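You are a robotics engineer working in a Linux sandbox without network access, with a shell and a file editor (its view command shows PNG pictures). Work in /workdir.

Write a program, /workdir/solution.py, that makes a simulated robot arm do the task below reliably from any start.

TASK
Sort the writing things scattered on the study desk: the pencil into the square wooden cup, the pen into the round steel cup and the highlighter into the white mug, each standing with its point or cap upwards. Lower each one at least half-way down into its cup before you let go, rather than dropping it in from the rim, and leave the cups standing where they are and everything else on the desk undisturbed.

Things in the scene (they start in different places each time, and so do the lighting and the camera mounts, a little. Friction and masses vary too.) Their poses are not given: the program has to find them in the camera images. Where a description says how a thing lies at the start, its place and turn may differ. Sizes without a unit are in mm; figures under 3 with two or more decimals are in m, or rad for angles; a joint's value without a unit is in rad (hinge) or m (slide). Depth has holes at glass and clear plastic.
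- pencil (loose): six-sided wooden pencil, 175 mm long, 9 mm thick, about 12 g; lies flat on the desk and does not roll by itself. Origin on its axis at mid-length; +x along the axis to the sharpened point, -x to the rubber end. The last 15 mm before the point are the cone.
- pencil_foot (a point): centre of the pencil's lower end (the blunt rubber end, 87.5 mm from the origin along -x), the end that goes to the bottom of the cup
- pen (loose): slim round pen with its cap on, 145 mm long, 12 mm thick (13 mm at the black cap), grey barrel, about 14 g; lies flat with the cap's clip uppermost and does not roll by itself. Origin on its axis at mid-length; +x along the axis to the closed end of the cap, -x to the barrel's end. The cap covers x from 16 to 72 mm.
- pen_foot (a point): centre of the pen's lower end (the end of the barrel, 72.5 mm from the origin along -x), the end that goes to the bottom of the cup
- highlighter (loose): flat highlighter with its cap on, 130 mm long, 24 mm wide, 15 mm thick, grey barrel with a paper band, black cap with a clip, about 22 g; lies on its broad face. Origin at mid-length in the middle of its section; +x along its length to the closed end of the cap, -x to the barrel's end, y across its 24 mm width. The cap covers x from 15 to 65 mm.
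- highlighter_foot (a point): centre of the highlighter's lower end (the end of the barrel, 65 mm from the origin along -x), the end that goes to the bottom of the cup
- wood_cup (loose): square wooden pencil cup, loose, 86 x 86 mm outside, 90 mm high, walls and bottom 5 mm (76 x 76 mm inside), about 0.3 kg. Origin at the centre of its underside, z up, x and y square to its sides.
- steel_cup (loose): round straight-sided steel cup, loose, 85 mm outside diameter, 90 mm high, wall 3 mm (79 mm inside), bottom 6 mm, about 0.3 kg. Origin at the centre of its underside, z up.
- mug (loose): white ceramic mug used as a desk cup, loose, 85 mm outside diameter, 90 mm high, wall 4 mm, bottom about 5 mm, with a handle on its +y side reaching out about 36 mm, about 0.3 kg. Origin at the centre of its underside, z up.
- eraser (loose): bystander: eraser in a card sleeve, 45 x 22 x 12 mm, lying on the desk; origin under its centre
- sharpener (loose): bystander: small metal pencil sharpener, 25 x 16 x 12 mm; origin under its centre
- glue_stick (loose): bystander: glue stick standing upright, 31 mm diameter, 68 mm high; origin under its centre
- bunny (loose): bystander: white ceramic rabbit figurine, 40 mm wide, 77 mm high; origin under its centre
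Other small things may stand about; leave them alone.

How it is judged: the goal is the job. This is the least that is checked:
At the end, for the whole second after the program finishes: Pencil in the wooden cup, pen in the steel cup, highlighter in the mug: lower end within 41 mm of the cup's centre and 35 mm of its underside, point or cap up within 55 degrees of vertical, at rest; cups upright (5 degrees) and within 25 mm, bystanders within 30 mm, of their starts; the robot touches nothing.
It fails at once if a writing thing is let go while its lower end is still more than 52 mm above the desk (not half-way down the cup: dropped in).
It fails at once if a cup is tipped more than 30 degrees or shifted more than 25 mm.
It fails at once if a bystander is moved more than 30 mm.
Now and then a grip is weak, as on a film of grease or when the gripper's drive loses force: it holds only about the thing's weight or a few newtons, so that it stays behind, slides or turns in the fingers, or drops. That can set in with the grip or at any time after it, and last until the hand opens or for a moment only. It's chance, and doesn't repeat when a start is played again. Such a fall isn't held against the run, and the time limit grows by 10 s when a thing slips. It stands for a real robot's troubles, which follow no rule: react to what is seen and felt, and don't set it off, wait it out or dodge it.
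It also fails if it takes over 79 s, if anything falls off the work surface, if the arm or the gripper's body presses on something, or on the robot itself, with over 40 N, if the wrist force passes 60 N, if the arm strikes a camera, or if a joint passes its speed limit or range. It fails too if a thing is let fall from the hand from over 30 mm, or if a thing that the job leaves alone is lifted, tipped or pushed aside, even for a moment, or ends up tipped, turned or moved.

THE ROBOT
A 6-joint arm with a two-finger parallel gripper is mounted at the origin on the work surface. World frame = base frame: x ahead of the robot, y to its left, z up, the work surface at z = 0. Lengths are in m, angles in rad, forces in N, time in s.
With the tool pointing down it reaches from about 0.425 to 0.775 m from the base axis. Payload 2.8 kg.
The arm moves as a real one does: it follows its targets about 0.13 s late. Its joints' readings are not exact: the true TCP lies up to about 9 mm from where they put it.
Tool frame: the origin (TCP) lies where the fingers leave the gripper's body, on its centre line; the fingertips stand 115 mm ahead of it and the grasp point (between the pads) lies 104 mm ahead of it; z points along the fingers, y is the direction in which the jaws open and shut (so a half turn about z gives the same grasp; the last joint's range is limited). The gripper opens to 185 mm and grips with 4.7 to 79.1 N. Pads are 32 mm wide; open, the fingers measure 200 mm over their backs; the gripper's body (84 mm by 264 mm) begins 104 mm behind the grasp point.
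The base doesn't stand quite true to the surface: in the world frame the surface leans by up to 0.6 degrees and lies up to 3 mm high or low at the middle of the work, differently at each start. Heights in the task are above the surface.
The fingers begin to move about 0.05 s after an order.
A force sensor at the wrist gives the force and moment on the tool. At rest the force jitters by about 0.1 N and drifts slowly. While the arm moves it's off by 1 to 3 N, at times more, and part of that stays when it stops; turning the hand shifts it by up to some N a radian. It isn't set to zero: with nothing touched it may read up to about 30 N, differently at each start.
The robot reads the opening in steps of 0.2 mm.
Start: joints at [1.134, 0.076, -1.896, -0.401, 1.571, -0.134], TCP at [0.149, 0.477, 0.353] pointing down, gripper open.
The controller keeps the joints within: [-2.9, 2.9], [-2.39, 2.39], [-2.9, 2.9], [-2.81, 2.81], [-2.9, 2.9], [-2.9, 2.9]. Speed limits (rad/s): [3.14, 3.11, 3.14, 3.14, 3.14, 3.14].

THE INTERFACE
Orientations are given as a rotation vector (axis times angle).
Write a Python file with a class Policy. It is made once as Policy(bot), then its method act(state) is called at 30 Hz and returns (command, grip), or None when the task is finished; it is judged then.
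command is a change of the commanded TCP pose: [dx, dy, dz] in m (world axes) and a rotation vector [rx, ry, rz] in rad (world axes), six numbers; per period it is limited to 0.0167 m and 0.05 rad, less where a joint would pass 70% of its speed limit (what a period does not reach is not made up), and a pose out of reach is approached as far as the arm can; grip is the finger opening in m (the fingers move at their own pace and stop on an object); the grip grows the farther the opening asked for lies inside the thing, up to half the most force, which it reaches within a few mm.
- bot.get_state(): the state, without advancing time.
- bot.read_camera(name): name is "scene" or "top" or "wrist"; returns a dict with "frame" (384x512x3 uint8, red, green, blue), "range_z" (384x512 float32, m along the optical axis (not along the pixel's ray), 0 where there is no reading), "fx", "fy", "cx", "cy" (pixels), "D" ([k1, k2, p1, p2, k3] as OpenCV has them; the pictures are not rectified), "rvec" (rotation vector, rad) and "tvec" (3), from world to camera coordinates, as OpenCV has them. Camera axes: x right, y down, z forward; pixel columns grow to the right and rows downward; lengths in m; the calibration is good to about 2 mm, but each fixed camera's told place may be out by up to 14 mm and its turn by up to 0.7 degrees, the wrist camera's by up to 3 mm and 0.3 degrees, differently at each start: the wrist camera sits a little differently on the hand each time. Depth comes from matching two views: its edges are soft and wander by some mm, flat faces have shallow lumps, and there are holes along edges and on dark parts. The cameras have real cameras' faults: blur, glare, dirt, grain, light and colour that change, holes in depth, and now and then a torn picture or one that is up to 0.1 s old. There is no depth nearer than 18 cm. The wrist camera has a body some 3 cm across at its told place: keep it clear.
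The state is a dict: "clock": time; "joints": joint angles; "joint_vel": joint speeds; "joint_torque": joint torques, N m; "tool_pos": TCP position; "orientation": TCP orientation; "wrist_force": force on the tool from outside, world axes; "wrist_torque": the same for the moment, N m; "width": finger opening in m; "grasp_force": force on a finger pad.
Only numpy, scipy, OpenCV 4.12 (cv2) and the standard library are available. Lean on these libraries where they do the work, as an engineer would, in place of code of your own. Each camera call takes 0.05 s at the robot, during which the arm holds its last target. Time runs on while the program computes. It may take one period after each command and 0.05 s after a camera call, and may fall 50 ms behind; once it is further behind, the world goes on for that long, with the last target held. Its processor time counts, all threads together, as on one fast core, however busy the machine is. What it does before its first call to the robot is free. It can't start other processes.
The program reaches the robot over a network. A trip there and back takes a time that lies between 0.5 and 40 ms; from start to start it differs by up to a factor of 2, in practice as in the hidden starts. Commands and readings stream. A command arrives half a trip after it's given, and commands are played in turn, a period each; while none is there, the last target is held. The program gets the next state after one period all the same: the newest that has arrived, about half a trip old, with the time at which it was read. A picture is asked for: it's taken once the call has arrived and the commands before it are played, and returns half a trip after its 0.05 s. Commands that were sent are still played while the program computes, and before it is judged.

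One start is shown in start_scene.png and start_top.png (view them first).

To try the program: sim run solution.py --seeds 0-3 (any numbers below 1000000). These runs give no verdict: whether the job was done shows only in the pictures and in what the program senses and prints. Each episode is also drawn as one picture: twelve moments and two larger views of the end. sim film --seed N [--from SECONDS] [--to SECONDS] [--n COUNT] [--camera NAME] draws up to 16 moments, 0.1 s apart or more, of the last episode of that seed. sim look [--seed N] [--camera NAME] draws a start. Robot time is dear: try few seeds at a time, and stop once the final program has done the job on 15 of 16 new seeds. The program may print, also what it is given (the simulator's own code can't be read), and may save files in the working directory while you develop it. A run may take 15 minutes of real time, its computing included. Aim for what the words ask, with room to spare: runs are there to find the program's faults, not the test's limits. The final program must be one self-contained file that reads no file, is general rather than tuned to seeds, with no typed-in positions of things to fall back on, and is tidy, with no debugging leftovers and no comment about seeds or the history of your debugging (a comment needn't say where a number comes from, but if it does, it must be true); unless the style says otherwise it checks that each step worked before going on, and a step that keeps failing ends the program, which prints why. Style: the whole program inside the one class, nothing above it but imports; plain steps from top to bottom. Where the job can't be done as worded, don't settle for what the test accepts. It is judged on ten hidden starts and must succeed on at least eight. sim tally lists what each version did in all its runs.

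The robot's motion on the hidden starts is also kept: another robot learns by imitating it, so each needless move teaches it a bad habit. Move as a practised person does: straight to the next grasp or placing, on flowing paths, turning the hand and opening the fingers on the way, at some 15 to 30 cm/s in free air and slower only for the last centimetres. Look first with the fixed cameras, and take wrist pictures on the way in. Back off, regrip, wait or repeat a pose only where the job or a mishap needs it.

View /workdir/start_scene.png

View /workdir/start_top.png

```bash
cd /workdir; ls -la; sim --help; sim run --help; sim film --help; sim look --help; nproc; python3 -c "import matplotlib; print(matplotlib.__version__)"
```

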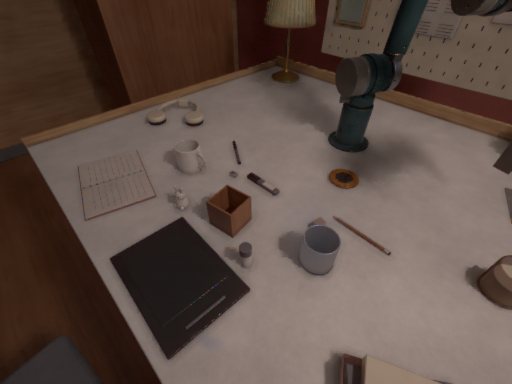

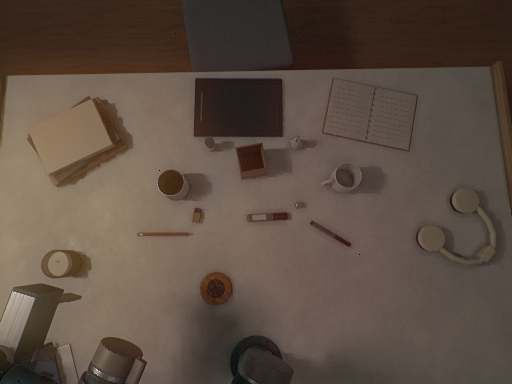

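```text
total 436
drwxr-xr-x  3 agent agent   4096 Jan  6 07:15 .
drwxr-xr-x 23 root  root    4096 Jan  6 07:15 ..
drwxr-xr-x  2 agent agent   4096 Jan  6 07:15 pics
-rw-r--r--  1 agent agent 196499 Jan  1  1970 start_scene.png
-rw-r--r--  1 agent agent 233631 Jan  1  1970 start_top.png
usage: sim [-h] {run,look,film,tally} ...

positional arguments:
  {run,look,film,tally}

options:
  -h, --help            show this help message and exit
usage: sim run [-h] [--seeds SEEDS] [--film] program

positional arguments:
  program

options:
  -h, --help     show this help message and exit
  --seeds SEEDS
  --film
usage: sim film [-h] [--seed SEED] [--from START] [--to STOP] [--n N]
                [--camera CAMERA]

options:
  -h, --help       show this help message and exit
  --seed SEED
  --from START
  --to STOP
  --n N
  --camera CAMERA
usage: sim look [-h] [--seed SEED] [--camera CAMERA]

options:
  -h, --help       show this help message and exit
  --seed SEED
  --camera CAMERA
4
Traceback (most recent call last):
  File "<string>", line 1, in <module>
    import matplotlib; print(matplotlib.__version__)
    ^^^^^^^^^^^^^^^^^
ModuleNotFoundError: No module named 'matplotlib'
```

```bash
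cd /workdir; ls pics; for s in 1 2 3 4; do sim look --seed $s --camera top; done; sim look --seed 1 --camera wrist; sim look --seed 1; ls pics; sim tally; python3 -c "import cv2,scipy,numpy;print(cv2.__version__,scipy.__version__,numpy.__version__)"
```

```text
picture: /workdir/pics/look_1.png
picture: /workdir/pics/look_2.png
picture: /workdir/pics/look_3.png
picture: /workdir/pics/look_4.png
picture: /workdir/pics/look_5.png
picture: /workdir/pics/look_6.png
look_1.png
look_2.png
look_3.png
look_4.png
look_5.png
look_6.png
no runs yet
4.12.0 1.16.1 2.3.5
```

```bash
cd /workdir; python3 -c "
import cv2,numpy as np
I=[cv2.imread(f'pics/look_{i}.png') for i in range(1,7)]
print([i.shape for i in I])
I=[cv2.resize(i,(768,576)) for i in I]
cv2.imwrite('m.png',np.vstack([np.hstack(I[0:2]),np.hstack(I[2:4]),np.hstack(I[4:6])]))"
```

View /workdir/m.png

```text
[(384, 512, 3), (384, 512, 3), (384, 512, 3), (384, 512, 3), (384, 512, 3), (384, 512, 3)]
```

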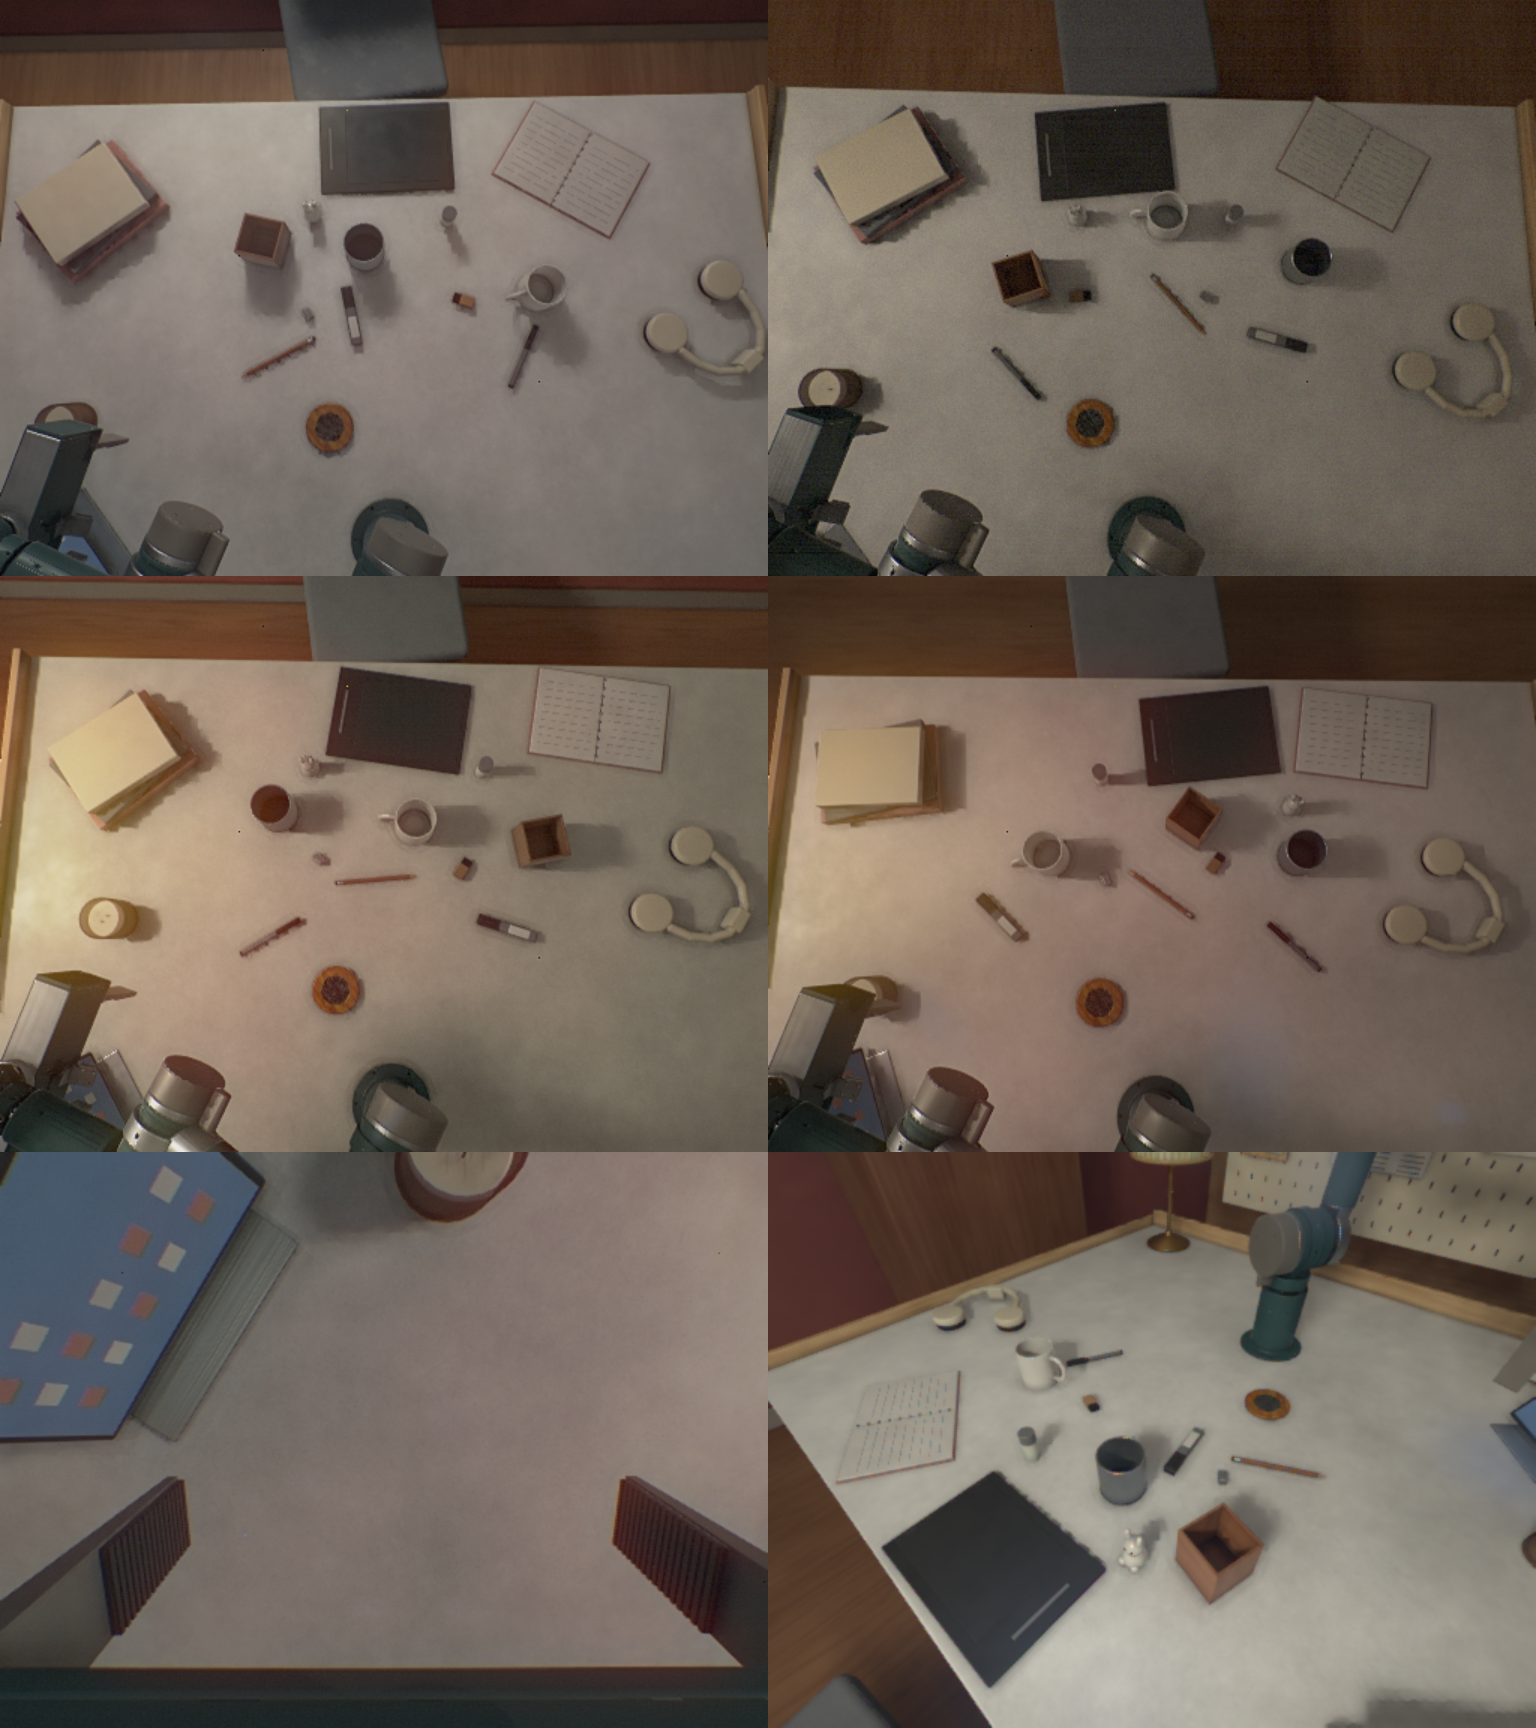

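```bash
cd /workdir; mkdir -p data dev; cat > dev/rec.py <<'E'
import numpy as np, pickle, time, os
from scipy.spatial.transform import Rotation as R
class Policy:
    def __init__(s,bot):
        s.bot=bot; s.log=[]; s.pics=[]; s.g=s.run()
    def snap(s,n):
        a=s.bot.get_state(); c=s.bot.read_camera(n); s.pics.append((n,c,a,s.bot.get_state()))
    def go(s,p,r,w,T):
        p=np.array(p);n=int(T*30);p0=s.p.copy();r0=s.r;d=(r*r0.inv()).as_rotvec()
        for i in range(1,n+1):
            u=i/n;u=u*u*(3-2*u)
            pp=p0+(p-p0)*u;rr=R.from_rotvec(d*u)*r0
            c=np.r_[pp-s.p,(rr*s.r.inv()).as_rotvec()];s.p=pp;s.r=rr
            yield c,w
        for i in range(8): yield np.zeros(6),w
    def run(s):
        st=s.bot.get_state();print(st)
        s.p=np.array(st['tool_pos']);s.r=R.from_rotvec(st['orientation']);r0=s.r
        print(r0.as_matrix())
        for n in ['top','scene','wrist','top','scene']: s.snap(n)
        E=lambda z,y=0,x=0:R.from_euler('z',z,degrees=True)*r0*R.from_euler('yx',[y,x],degrees=True)
        for p,r,w,T in [([.45,.2,.33],E(-40),.1,2),([.48,0,.28],E(-90,30),.05,2),([.5,-.1,.28],E(-90,-30),.03,2),([.55,-.2,.3],E(-140,0,25),0,2),([.5,0,.3],E(-90,0,-25),0.012,2.5)]:
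            yield from s.go(p,r,w,T); s.snap('wrist'); s.snap('scene');s.snap('top')
        pickle.dump((s.log,s.pics),open('data/rec%d.pkl'%len(os.listdir('data')),'wb'))
    def act(s,st):
        o=next(s.g,None); s.log.append((st,s.p.copy(),s.r.as_rotvec()))
        return o
E
time sim run dev/rec.py --seeds 1
```

```text
seed 1: ran (14.19 s)
  peaks (forces smoothed over 0.04 s; joint_speed as a share of its limit): {'wrist_N': 1.09, 'joint_speed': 0.52}
  printed:
    {'clock': 0.0, 'joints': array([ 1.13400783,  0.07675223, -1.89645884, -0.40048017,  1.57080612,
           -0.13399814]), 'joint_vel': array([ 2.80588796e-05,  3.19727611e-04, -9.76168341e-04, -1.84487140e-04,
            1.14328139e-03,  1.38895307e-03]), 'joint_torque': array([-1.69942969e-01, -2.04809013e+01,  1.81137778e+01, -5.41983737e+00,
           -5.72785599e-03,  1.05660155e-02]), 'tool_pos': array([0.1489582 , 0.4770207 , 0.35270763]), 'orientation': array([ 2.5303228 ,  1.86045452, -0.00267339]), 'wrist_force': array([  1.69063359, -10.53586562,  -4.81050515]), 'wrist_torque': array([-0.11420117,  0.04040731, -0.11924421]), 'grasp_force': 0.0, 'width': 0.184535}
    [[ 2.98184002e-01  9.54508049e-01 -8.27254357e-04]
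     [ 9.54506485e-01 -2.98185029e-01 -1.74879938e-03]
     [-1.91591795e-03 -2.68155652e-04 -9.99998129e-01]]
seed 1 drawn, picture: /workdir/pics/film_1_1.png
1 run

real	0m11.714s
user	0m0.021s
sys	0m0.009s
```

View /workdir/pics/film_1_1.png

```bash
cd /workdir; cat > dev/a.py <<'E'
import pickle,numpy as np,cv2
from scipy.spatial.transform import Rotation as R
from scipy.optimize import least_squares
np.set_printoptions(precision=4,suppress=True,linewidth=150)
log,pics=pickle.load(open('data/rec0.pkl','rb'))
W=[]
for n,c,a,b in pics:
    Rc=R.from_rotvec(np.ravel(c['rvec'])).as_matrix();C=-Rc.T@np.ravel(c['tvec'])
    print(n,a['clock'],b['clock'],[round(c[k],1) for k in('fx','fy','cx','cy')],c['D'],C,b['width'])
    if n=='wrist':
        Rt=R.from_rotvec(b['orientation']).as_matrix();print(Rt.T@(C-b['tool_pos']),(Rt.T@Rc.T).ravel())
        W.append(np.vstack([c['frame'][...,::-1],cv2.applyColorMap(np.clip(c['range_z']*400,0,255).astype('u1'),2)]))
cv2.imwrite('m.png',np.vstack([np.hstack(W[:3]),np.hstack(W[3:])]))
Q=np.array([l[0]['joints'] for l in log]);P=np.array([l[0]['tool_pos'] for l in log]);O=R.from_rotvec([l[0]['orientation'] for l in log])
print(Q[::20])
# product of exponentials about first pose
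def fk(x,Q):
    Rm=R.identity(len(Q));p=np.zeros((len(Q),3))
    for i in range(6):
        w=x[i*6:i*6+3];w=w/np.linalg.norm(w);c=x[i*6+3:i*6+6]
        r=R.from_rotvec((Q[:,i]-Q0[i])[:,None]*w);p=p+Rm.apply(c-r.apply(c));Rm=Rm*r
    return p+Rm.apply(P[0]),Rm*O[0]
Q0=Q[0]
a=Q0[0];t=np.array([-np.sin(a),np.cos(a),0]);e=np.array([np.cos(a),np.sin(a),0])
best=None
import itertools
for sg in itertools.product([1,-1],repeat=3):
  x0=np.r_[0,0,1,0,0,0, sg[0]*t,0,0,.2, -sg[0]*t,0,0,.6, sg[0]*t,e*.4+[0,0,.5], sg[1]*e,P[0]+[0,0,.2], 0,0,sg[2],P[0]]
  def f(x):
    p,r=fk(x,Q[::4]);return np.r_[(p-P[::4]).ravel(),(r*O[::4].inv()).as_rotvec().ravel()*.3,1e-4*(x-x0)]
  s=least_squares(f,x0,max_nfev=40)
  if best is None or s.cost<best.cost:best=s
print(best.cost,abs(best.fun).max());B=np.array([e,t,[0,0,1]])
for x in best.x.reshape(6,6):print(B@x[:3]/np.linalg.norm(x[:3]),B@x[3:])
print(B@P[0])
E
python3 dev/a.py
```

View /workdir/m.png

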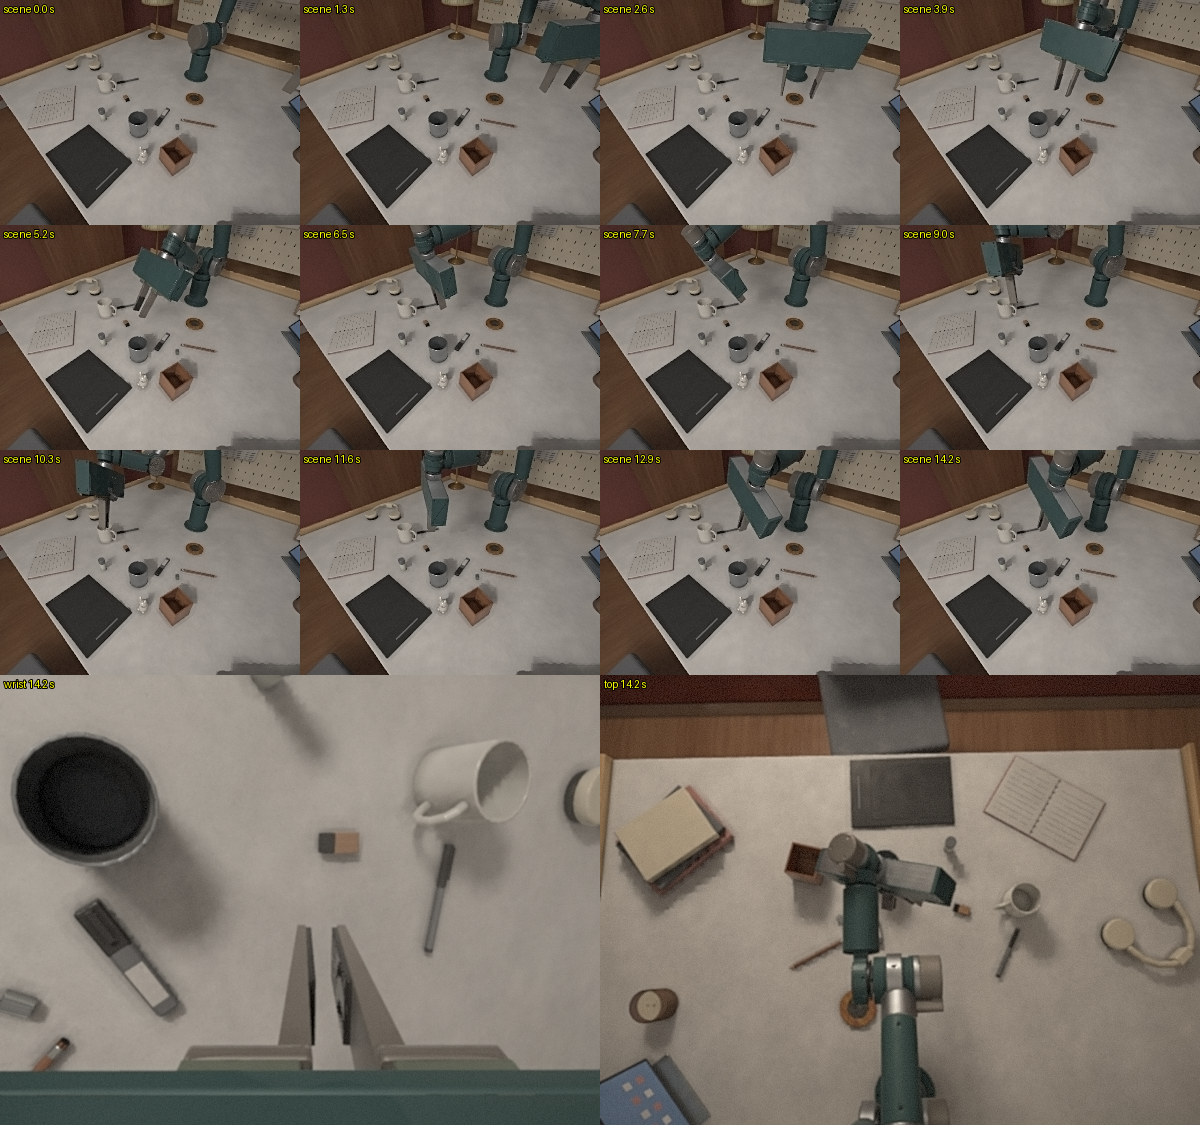

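```text
top 0.0 0.05 [368.7, 368.7, 255.5, 191.5] [-0.  0.  0.  0.  0.] [0.3245 0.0139 1.1875] 0.184535
scene 0.05 0.1083 [263.0, 263.0, 255.5, 191.5] [-0.0076  0.0103  0.      0.      0.    ] [0.9003 0.3663 0.5731] 0.184535
wrist 0.1083 0.1583 [348.3, 347.4, 248.9, 193.7] [-0.0527  0.0588  0.0007  0.0004 -0.0192] [0.161  0.5635 0.4477] 0.184535
[ 0.0859 -0.0143 -0.0952] [ 0.0001 -0.9664 -0.2569  1.      0.0002 -0.0003  0.0003 -0.2569  0.9664]
top 0.1583 0.2083 [368.7, 368.7, 255.5, 191.5] [-0.  0.  0.  0.  0.] [0.3245 0.0139 1.1875] 0.184535
scene 0.2083 0.2667 [263.0, 263.0, 255.5, 191.5] [-0.0076  0.0103  0.      0.      0.    ] [0.9003 0.3663 0.5731] 0.184535
wrist 2.5333 2.5833 [348.3, 347.4, 248.9, 193.7] [-0.0527  0.0588  0.0007  0.0004 -0.0192] [0.5142 0.2588 0.4259] 0.100033
[ 0.0858 -0.0143 -0.0951] [ 0.0001 -0.9664 -0.2572  1.      0.0002 -0.0003  0.0004 -0.2572  0.9664]
scene 2.5833 2.6417 [263.0, 263.0, 255.5, 191.5] [-0.0076  0.0103  0.      0.      0.    ] [0.9003 0.3663 0.5731] 0.100033
top 2.6417 2.6917 [368.7, 368.7, 255.5, 191.5] [-0.  0.  0.  0.  0.] [0.3245 0.0139 1.1875] 0.100033
wrist 4.9583 5.0083 [348.3, 347.4, 248.9, 193.7] [-0.0527  0.0588  0.0007  0.0004 -0.0192] [0.5101 0.006  0.407 ] 0.049933
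[ 0.086  -0.0143 -0.0952] [ 0.0003 -0.9664 -0.257   1.      0.0004 -0.0003  0.0004 -0.257   0.9664]
scene 5.0083 5.0667 [263.0, 263.0, 255.5, 191.5] [-0.0076  0.0103  0.      0.      0.    ] [0.9003 0.3663 0.5731] 0.049933
top 5.0667 5.1167 [368.7, 368.7, 255.5, 191.5] [-0.  0.  0.  0.  0.] [0.3245 0.0139 1.1875] 0.049933
wrist 7.3833 7.4333 [348.3, 347.4, 248.9, 193.7] [-0.0527  0.0588  0.0007  0.0004 -0.0192] [ 0.6203 -0.1223  0.3197] 0.03006
[ 0.086  -0.0143 -0.0949] [-0.0001 -0.9664 -0.2571  1.     -0.     -0.0004  0.0003 -0.2571  0.9664]
scene 7.4333 7.4917 [263.0, 263.0, 255.5, 191.5] [-0.0076  0.0103  0.      0.      0.    ] [0.9003 0.3663 0.5731] 0.03006
top 7.4917 7.5417 [368.7, 368.7, 255.5, 191.5] [-0.  0.  0.  0.  0.] [0.3245 0.0139 1.1875] 0.03006
wrist 9.8083 9.8667 [348.3, 347.4, 248.9, 193.7] [-0.0527  0.0588  0.0007  0.0004 -0.0192] [ 0.558  -0.2898  0.3942] 0.0005009999999999999
[ 0.0859 -0.0144 -0.0953] [ 0.0004 -0.9664 -0.2569  1.      0.0004 -0.0001  0.0002 -0.2569  0.9664]
scene 9.8667 9.9167 [263.0, 263.0, 255.5, 191.5] [-0.0076  0.0103  0.      0.      0.    ] [0.9003 0.3663 0.5731] 0.0005009999999999999
top 9.9167 9.9667 [368.7, 368.7, 255.5, 191.5] [-0.  0.  0.  0.  0.] [0.3245 0.0139 1.1875] 0.0005009999999999999
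wrist 12.7333 12.7917 [348.3, 347.4, 248.9, 193.7] [-0.0527  0.0588  0.0007  0.0004 -0.0192] [0.5978 0.0253 0.3812] 0.012024
[ 0.0859 -0.0143 -0.0952] [ 0.0001 -0.9664 -0.257   1.      0.0002 -0.0003  0.0003 -0.257   0.9664]
scene 12.7917 12.8417 [263.0, 263.0, 255.5, 191.5] [-0.0076  0.0103  0.      0.      0.    ] [0.9003 0.3663 0.5731] 0.012024
top 12.8417 12.8917 [368.7, 368.7, 255.5, 191.5] [-0.  0.  0.  0.  0.] [0.3245 0.0139 1.1875] 0.012024
[[ 1.134   0.0768 -1.8965 -0.4005  1.5708 -0.134 ]
 [ 0.9807  0.0072 -1.9848 -0.4202  1.5708 -0.1578]
 [ 0.5579 -0.033  -2.0638 -0.4628  1.5708 -0.2503]
 [ 0.2911  0.0763 -1.9854 -0.4895  1.5708 -0.2866]
 [ 0.2612  0.0838 -2.0174 -0.5607  1.5676 -0.2625]
 [ 0.1025  0.1203 -2.2962 -1.0962  1.5316 -0.0795]
 [-0.0686  0.371  -2.4771 -1.748   1.486   0.1219]
 [-0.1054  0.4502 -2.4969 -1.8923  1.4726  0.1716]
 [-0.1823  0.2271 -2.3255 -1.2126  1.5381  0.1194]
 [-0.2846  0.2335 -1.8038 -0.2054  1.5722  0.0207]
 [-0.3245  0.3817 -1.4563  0.2553  1.5603 -0.0169]
 [-0.3594  0.3603 -1.5089  0.1508  1.6128  0.0342]
 [-0.4799  0.3004 -1.7805 -0.3904  1.8059  0.2994]
 [-0.5554  0.3709 -1.9874 -1.0092  1.9148  0.6173]
 [-0.5596  0.3927 -2.0075 -1.0886  1.9164  0.6566]
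 [-0.438   0.3018 -2.0113 -0.9176  1.7279  0.5313]
 [-0.2196  0.2183 -1.9875 -0.6641  1.423   0.3992]
 [-0.0333  0.1974 -1.9256 -0.4406  1.1946  0.3384]]
1.0363351720273852e-10 1.0579918088175767e-05
[-0. -0.  1.] [ 0.  0. -0.]
[-0.  1. -0.] [ 0.     -0.      0.2636]
[ 0. -1. -0.] [ 0.0279 -0.      0.6264]
[-0.  1.  0.] [0.2832 0.     0.5178]
[ 1.     -0.     -0.0019] [0.4952 0.0668 0.5174]
[-0.0019  0.     -1.    ] [0.4952 0.0668 0.3527]
[0.4952 0.0668 0.3527]
```

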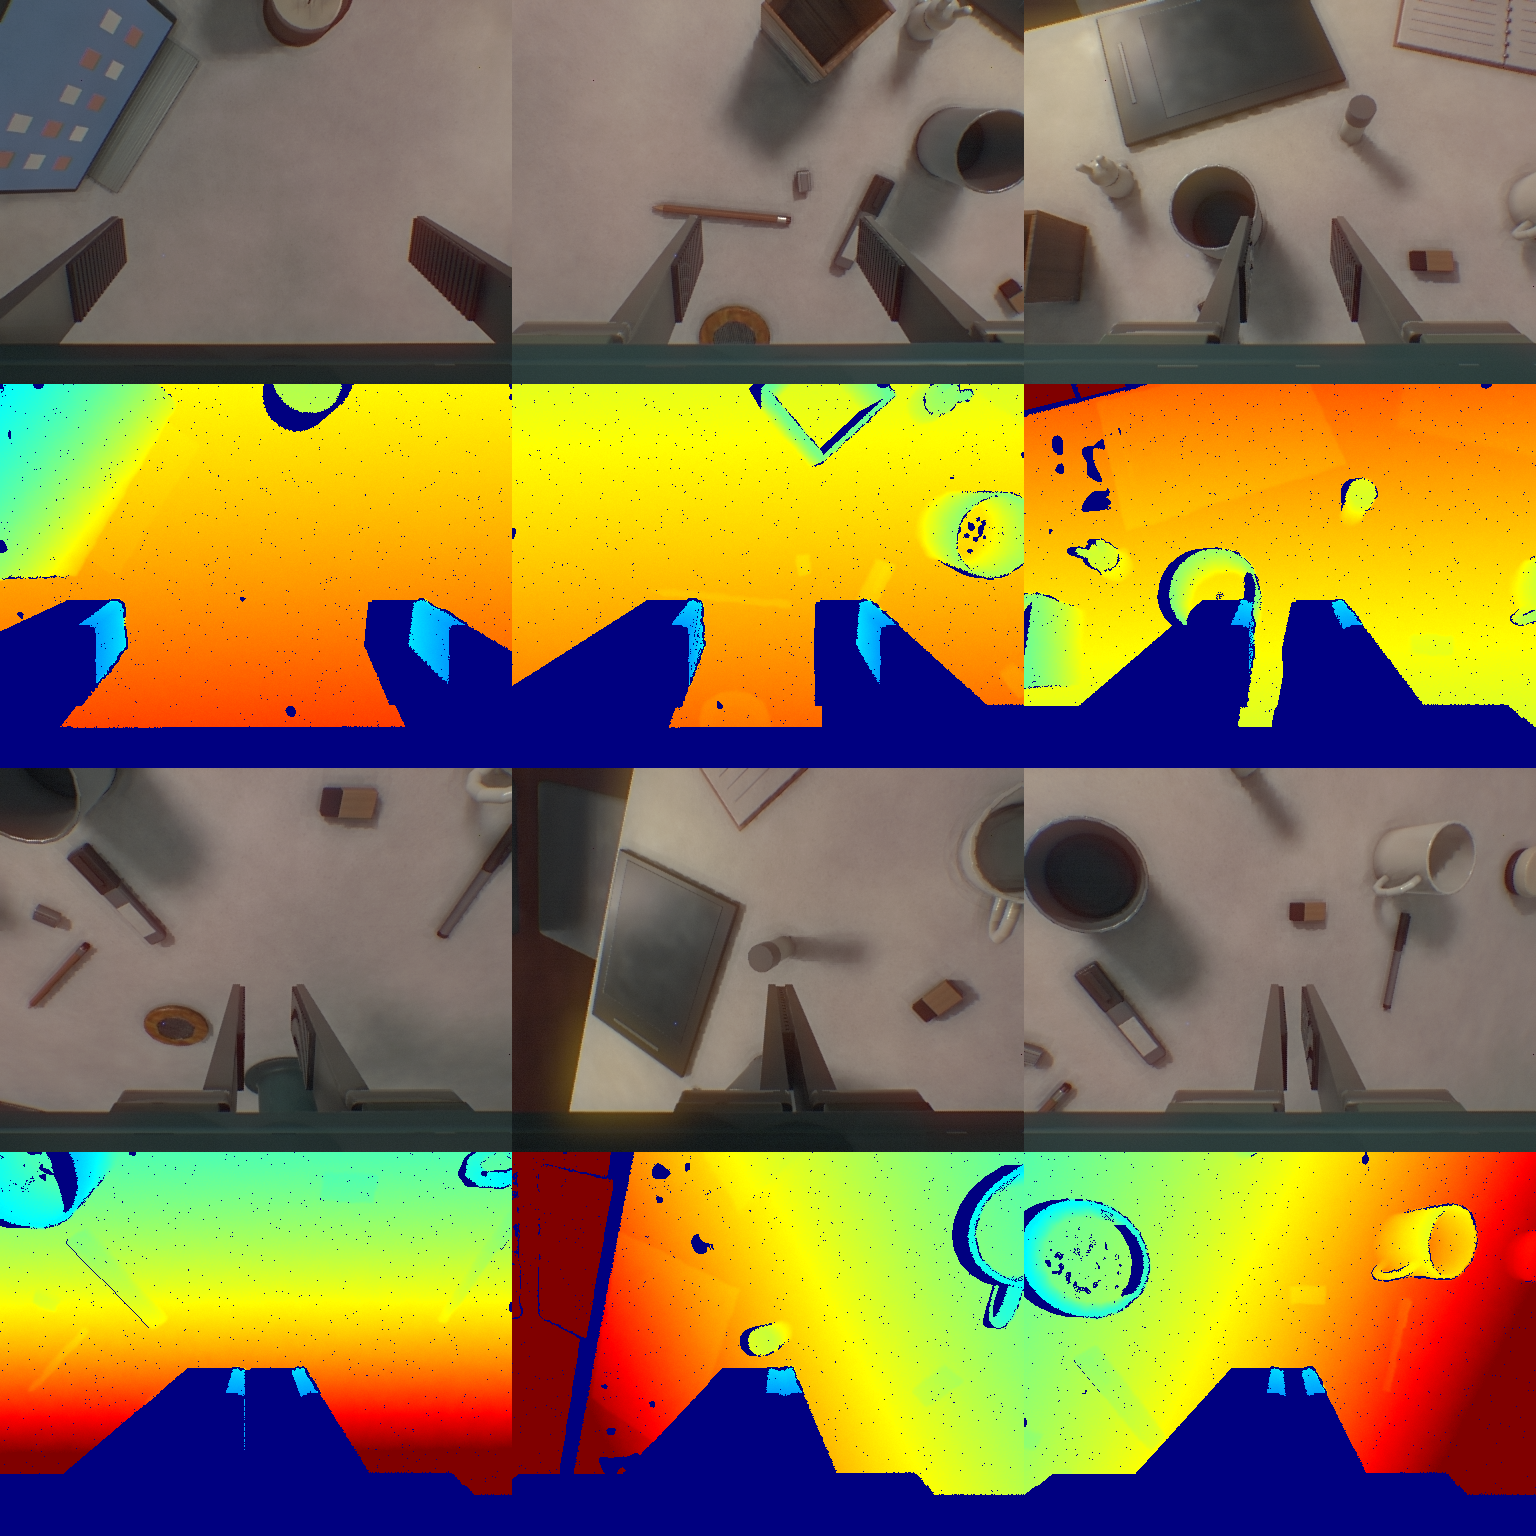

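```bash
cd /workdir; mkdir -p data/fix; cat > dev/snap.py <<'E'
import pickle, os
class Policy:
    def __init__(s,bot): s.bot=bot
    def act(s,st):
        d=[(n,s.bot.read_camera(n)) for n in ['top','scene','top','scene','top','scene','wrist']]
        import time
        n='data/fix/%d.pkl'%(hash(d[0][1]['frame'].tobytes())%10**8)
        pickle.dump((st,d),open(n,'wb'));print(n)
E
time sim run dev/snap.py --seeds 0-15 | grep -E "ran|data" | paste - - | tee snaps.txt
awk '{gsub(":","",$2); system("mv "$NF" data/fix/s"$2".pkl")}' snaps.txt; ls data/fix
```

```text
seed 0: ran (1.67 s)	    data/fix/54239318.pkl
seed 1: ran (1.67 s)	    data/fix/37326559.pkl
seed 2: ran (1.67 s)	    data/fix/91644325.pkl
seed 3: ran (1.67 s)	    data/fix/74727351.pkl
seed 4: ran (1.67 s)	    data/fix/31110360.pkl
seed 5: ran (1.67 s)	    data/fix/23027283.pkl
seed 6: ran (1.67 s)	    data/fix/19490630.pkl
seed 7: ran (1.67 s)	    data/fix/25464795.pkl
seed 8: ran (1.67 s)	    data/fix/32318092.pkl
seed 9: ran (1.67 s)	    data/fix/2146669.pkl
seed 10: ran (1.67 s)	    data/fix/83786808.pkl
seed 11: ran (1.67 s)	    data/fix/48842215.pkl
seed 12: ran (1.67 s)	    data/fix/23258304.pkl
seed 13: ran (1.68 s)	    data/fix/59871231.pkl
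seed 14: ran (1.67 s)	    data/fix/75986209.pkl
seed 15: ran (1.68 s)	    data/fix/21356111.pkl
s0.pkl
s1.pkl
s10.pkl
s11.pkl
s12.pkl
s13.pkl
s14.pkl
s15.pkl
s2.pkl
s3.pkl
s4.pkl
s5.pkl
s6.pkl
s7.pkl
s8.pkl
s9.pkl

real	0m18.345s
user	0m0.032s
sys	0m0.006s
```

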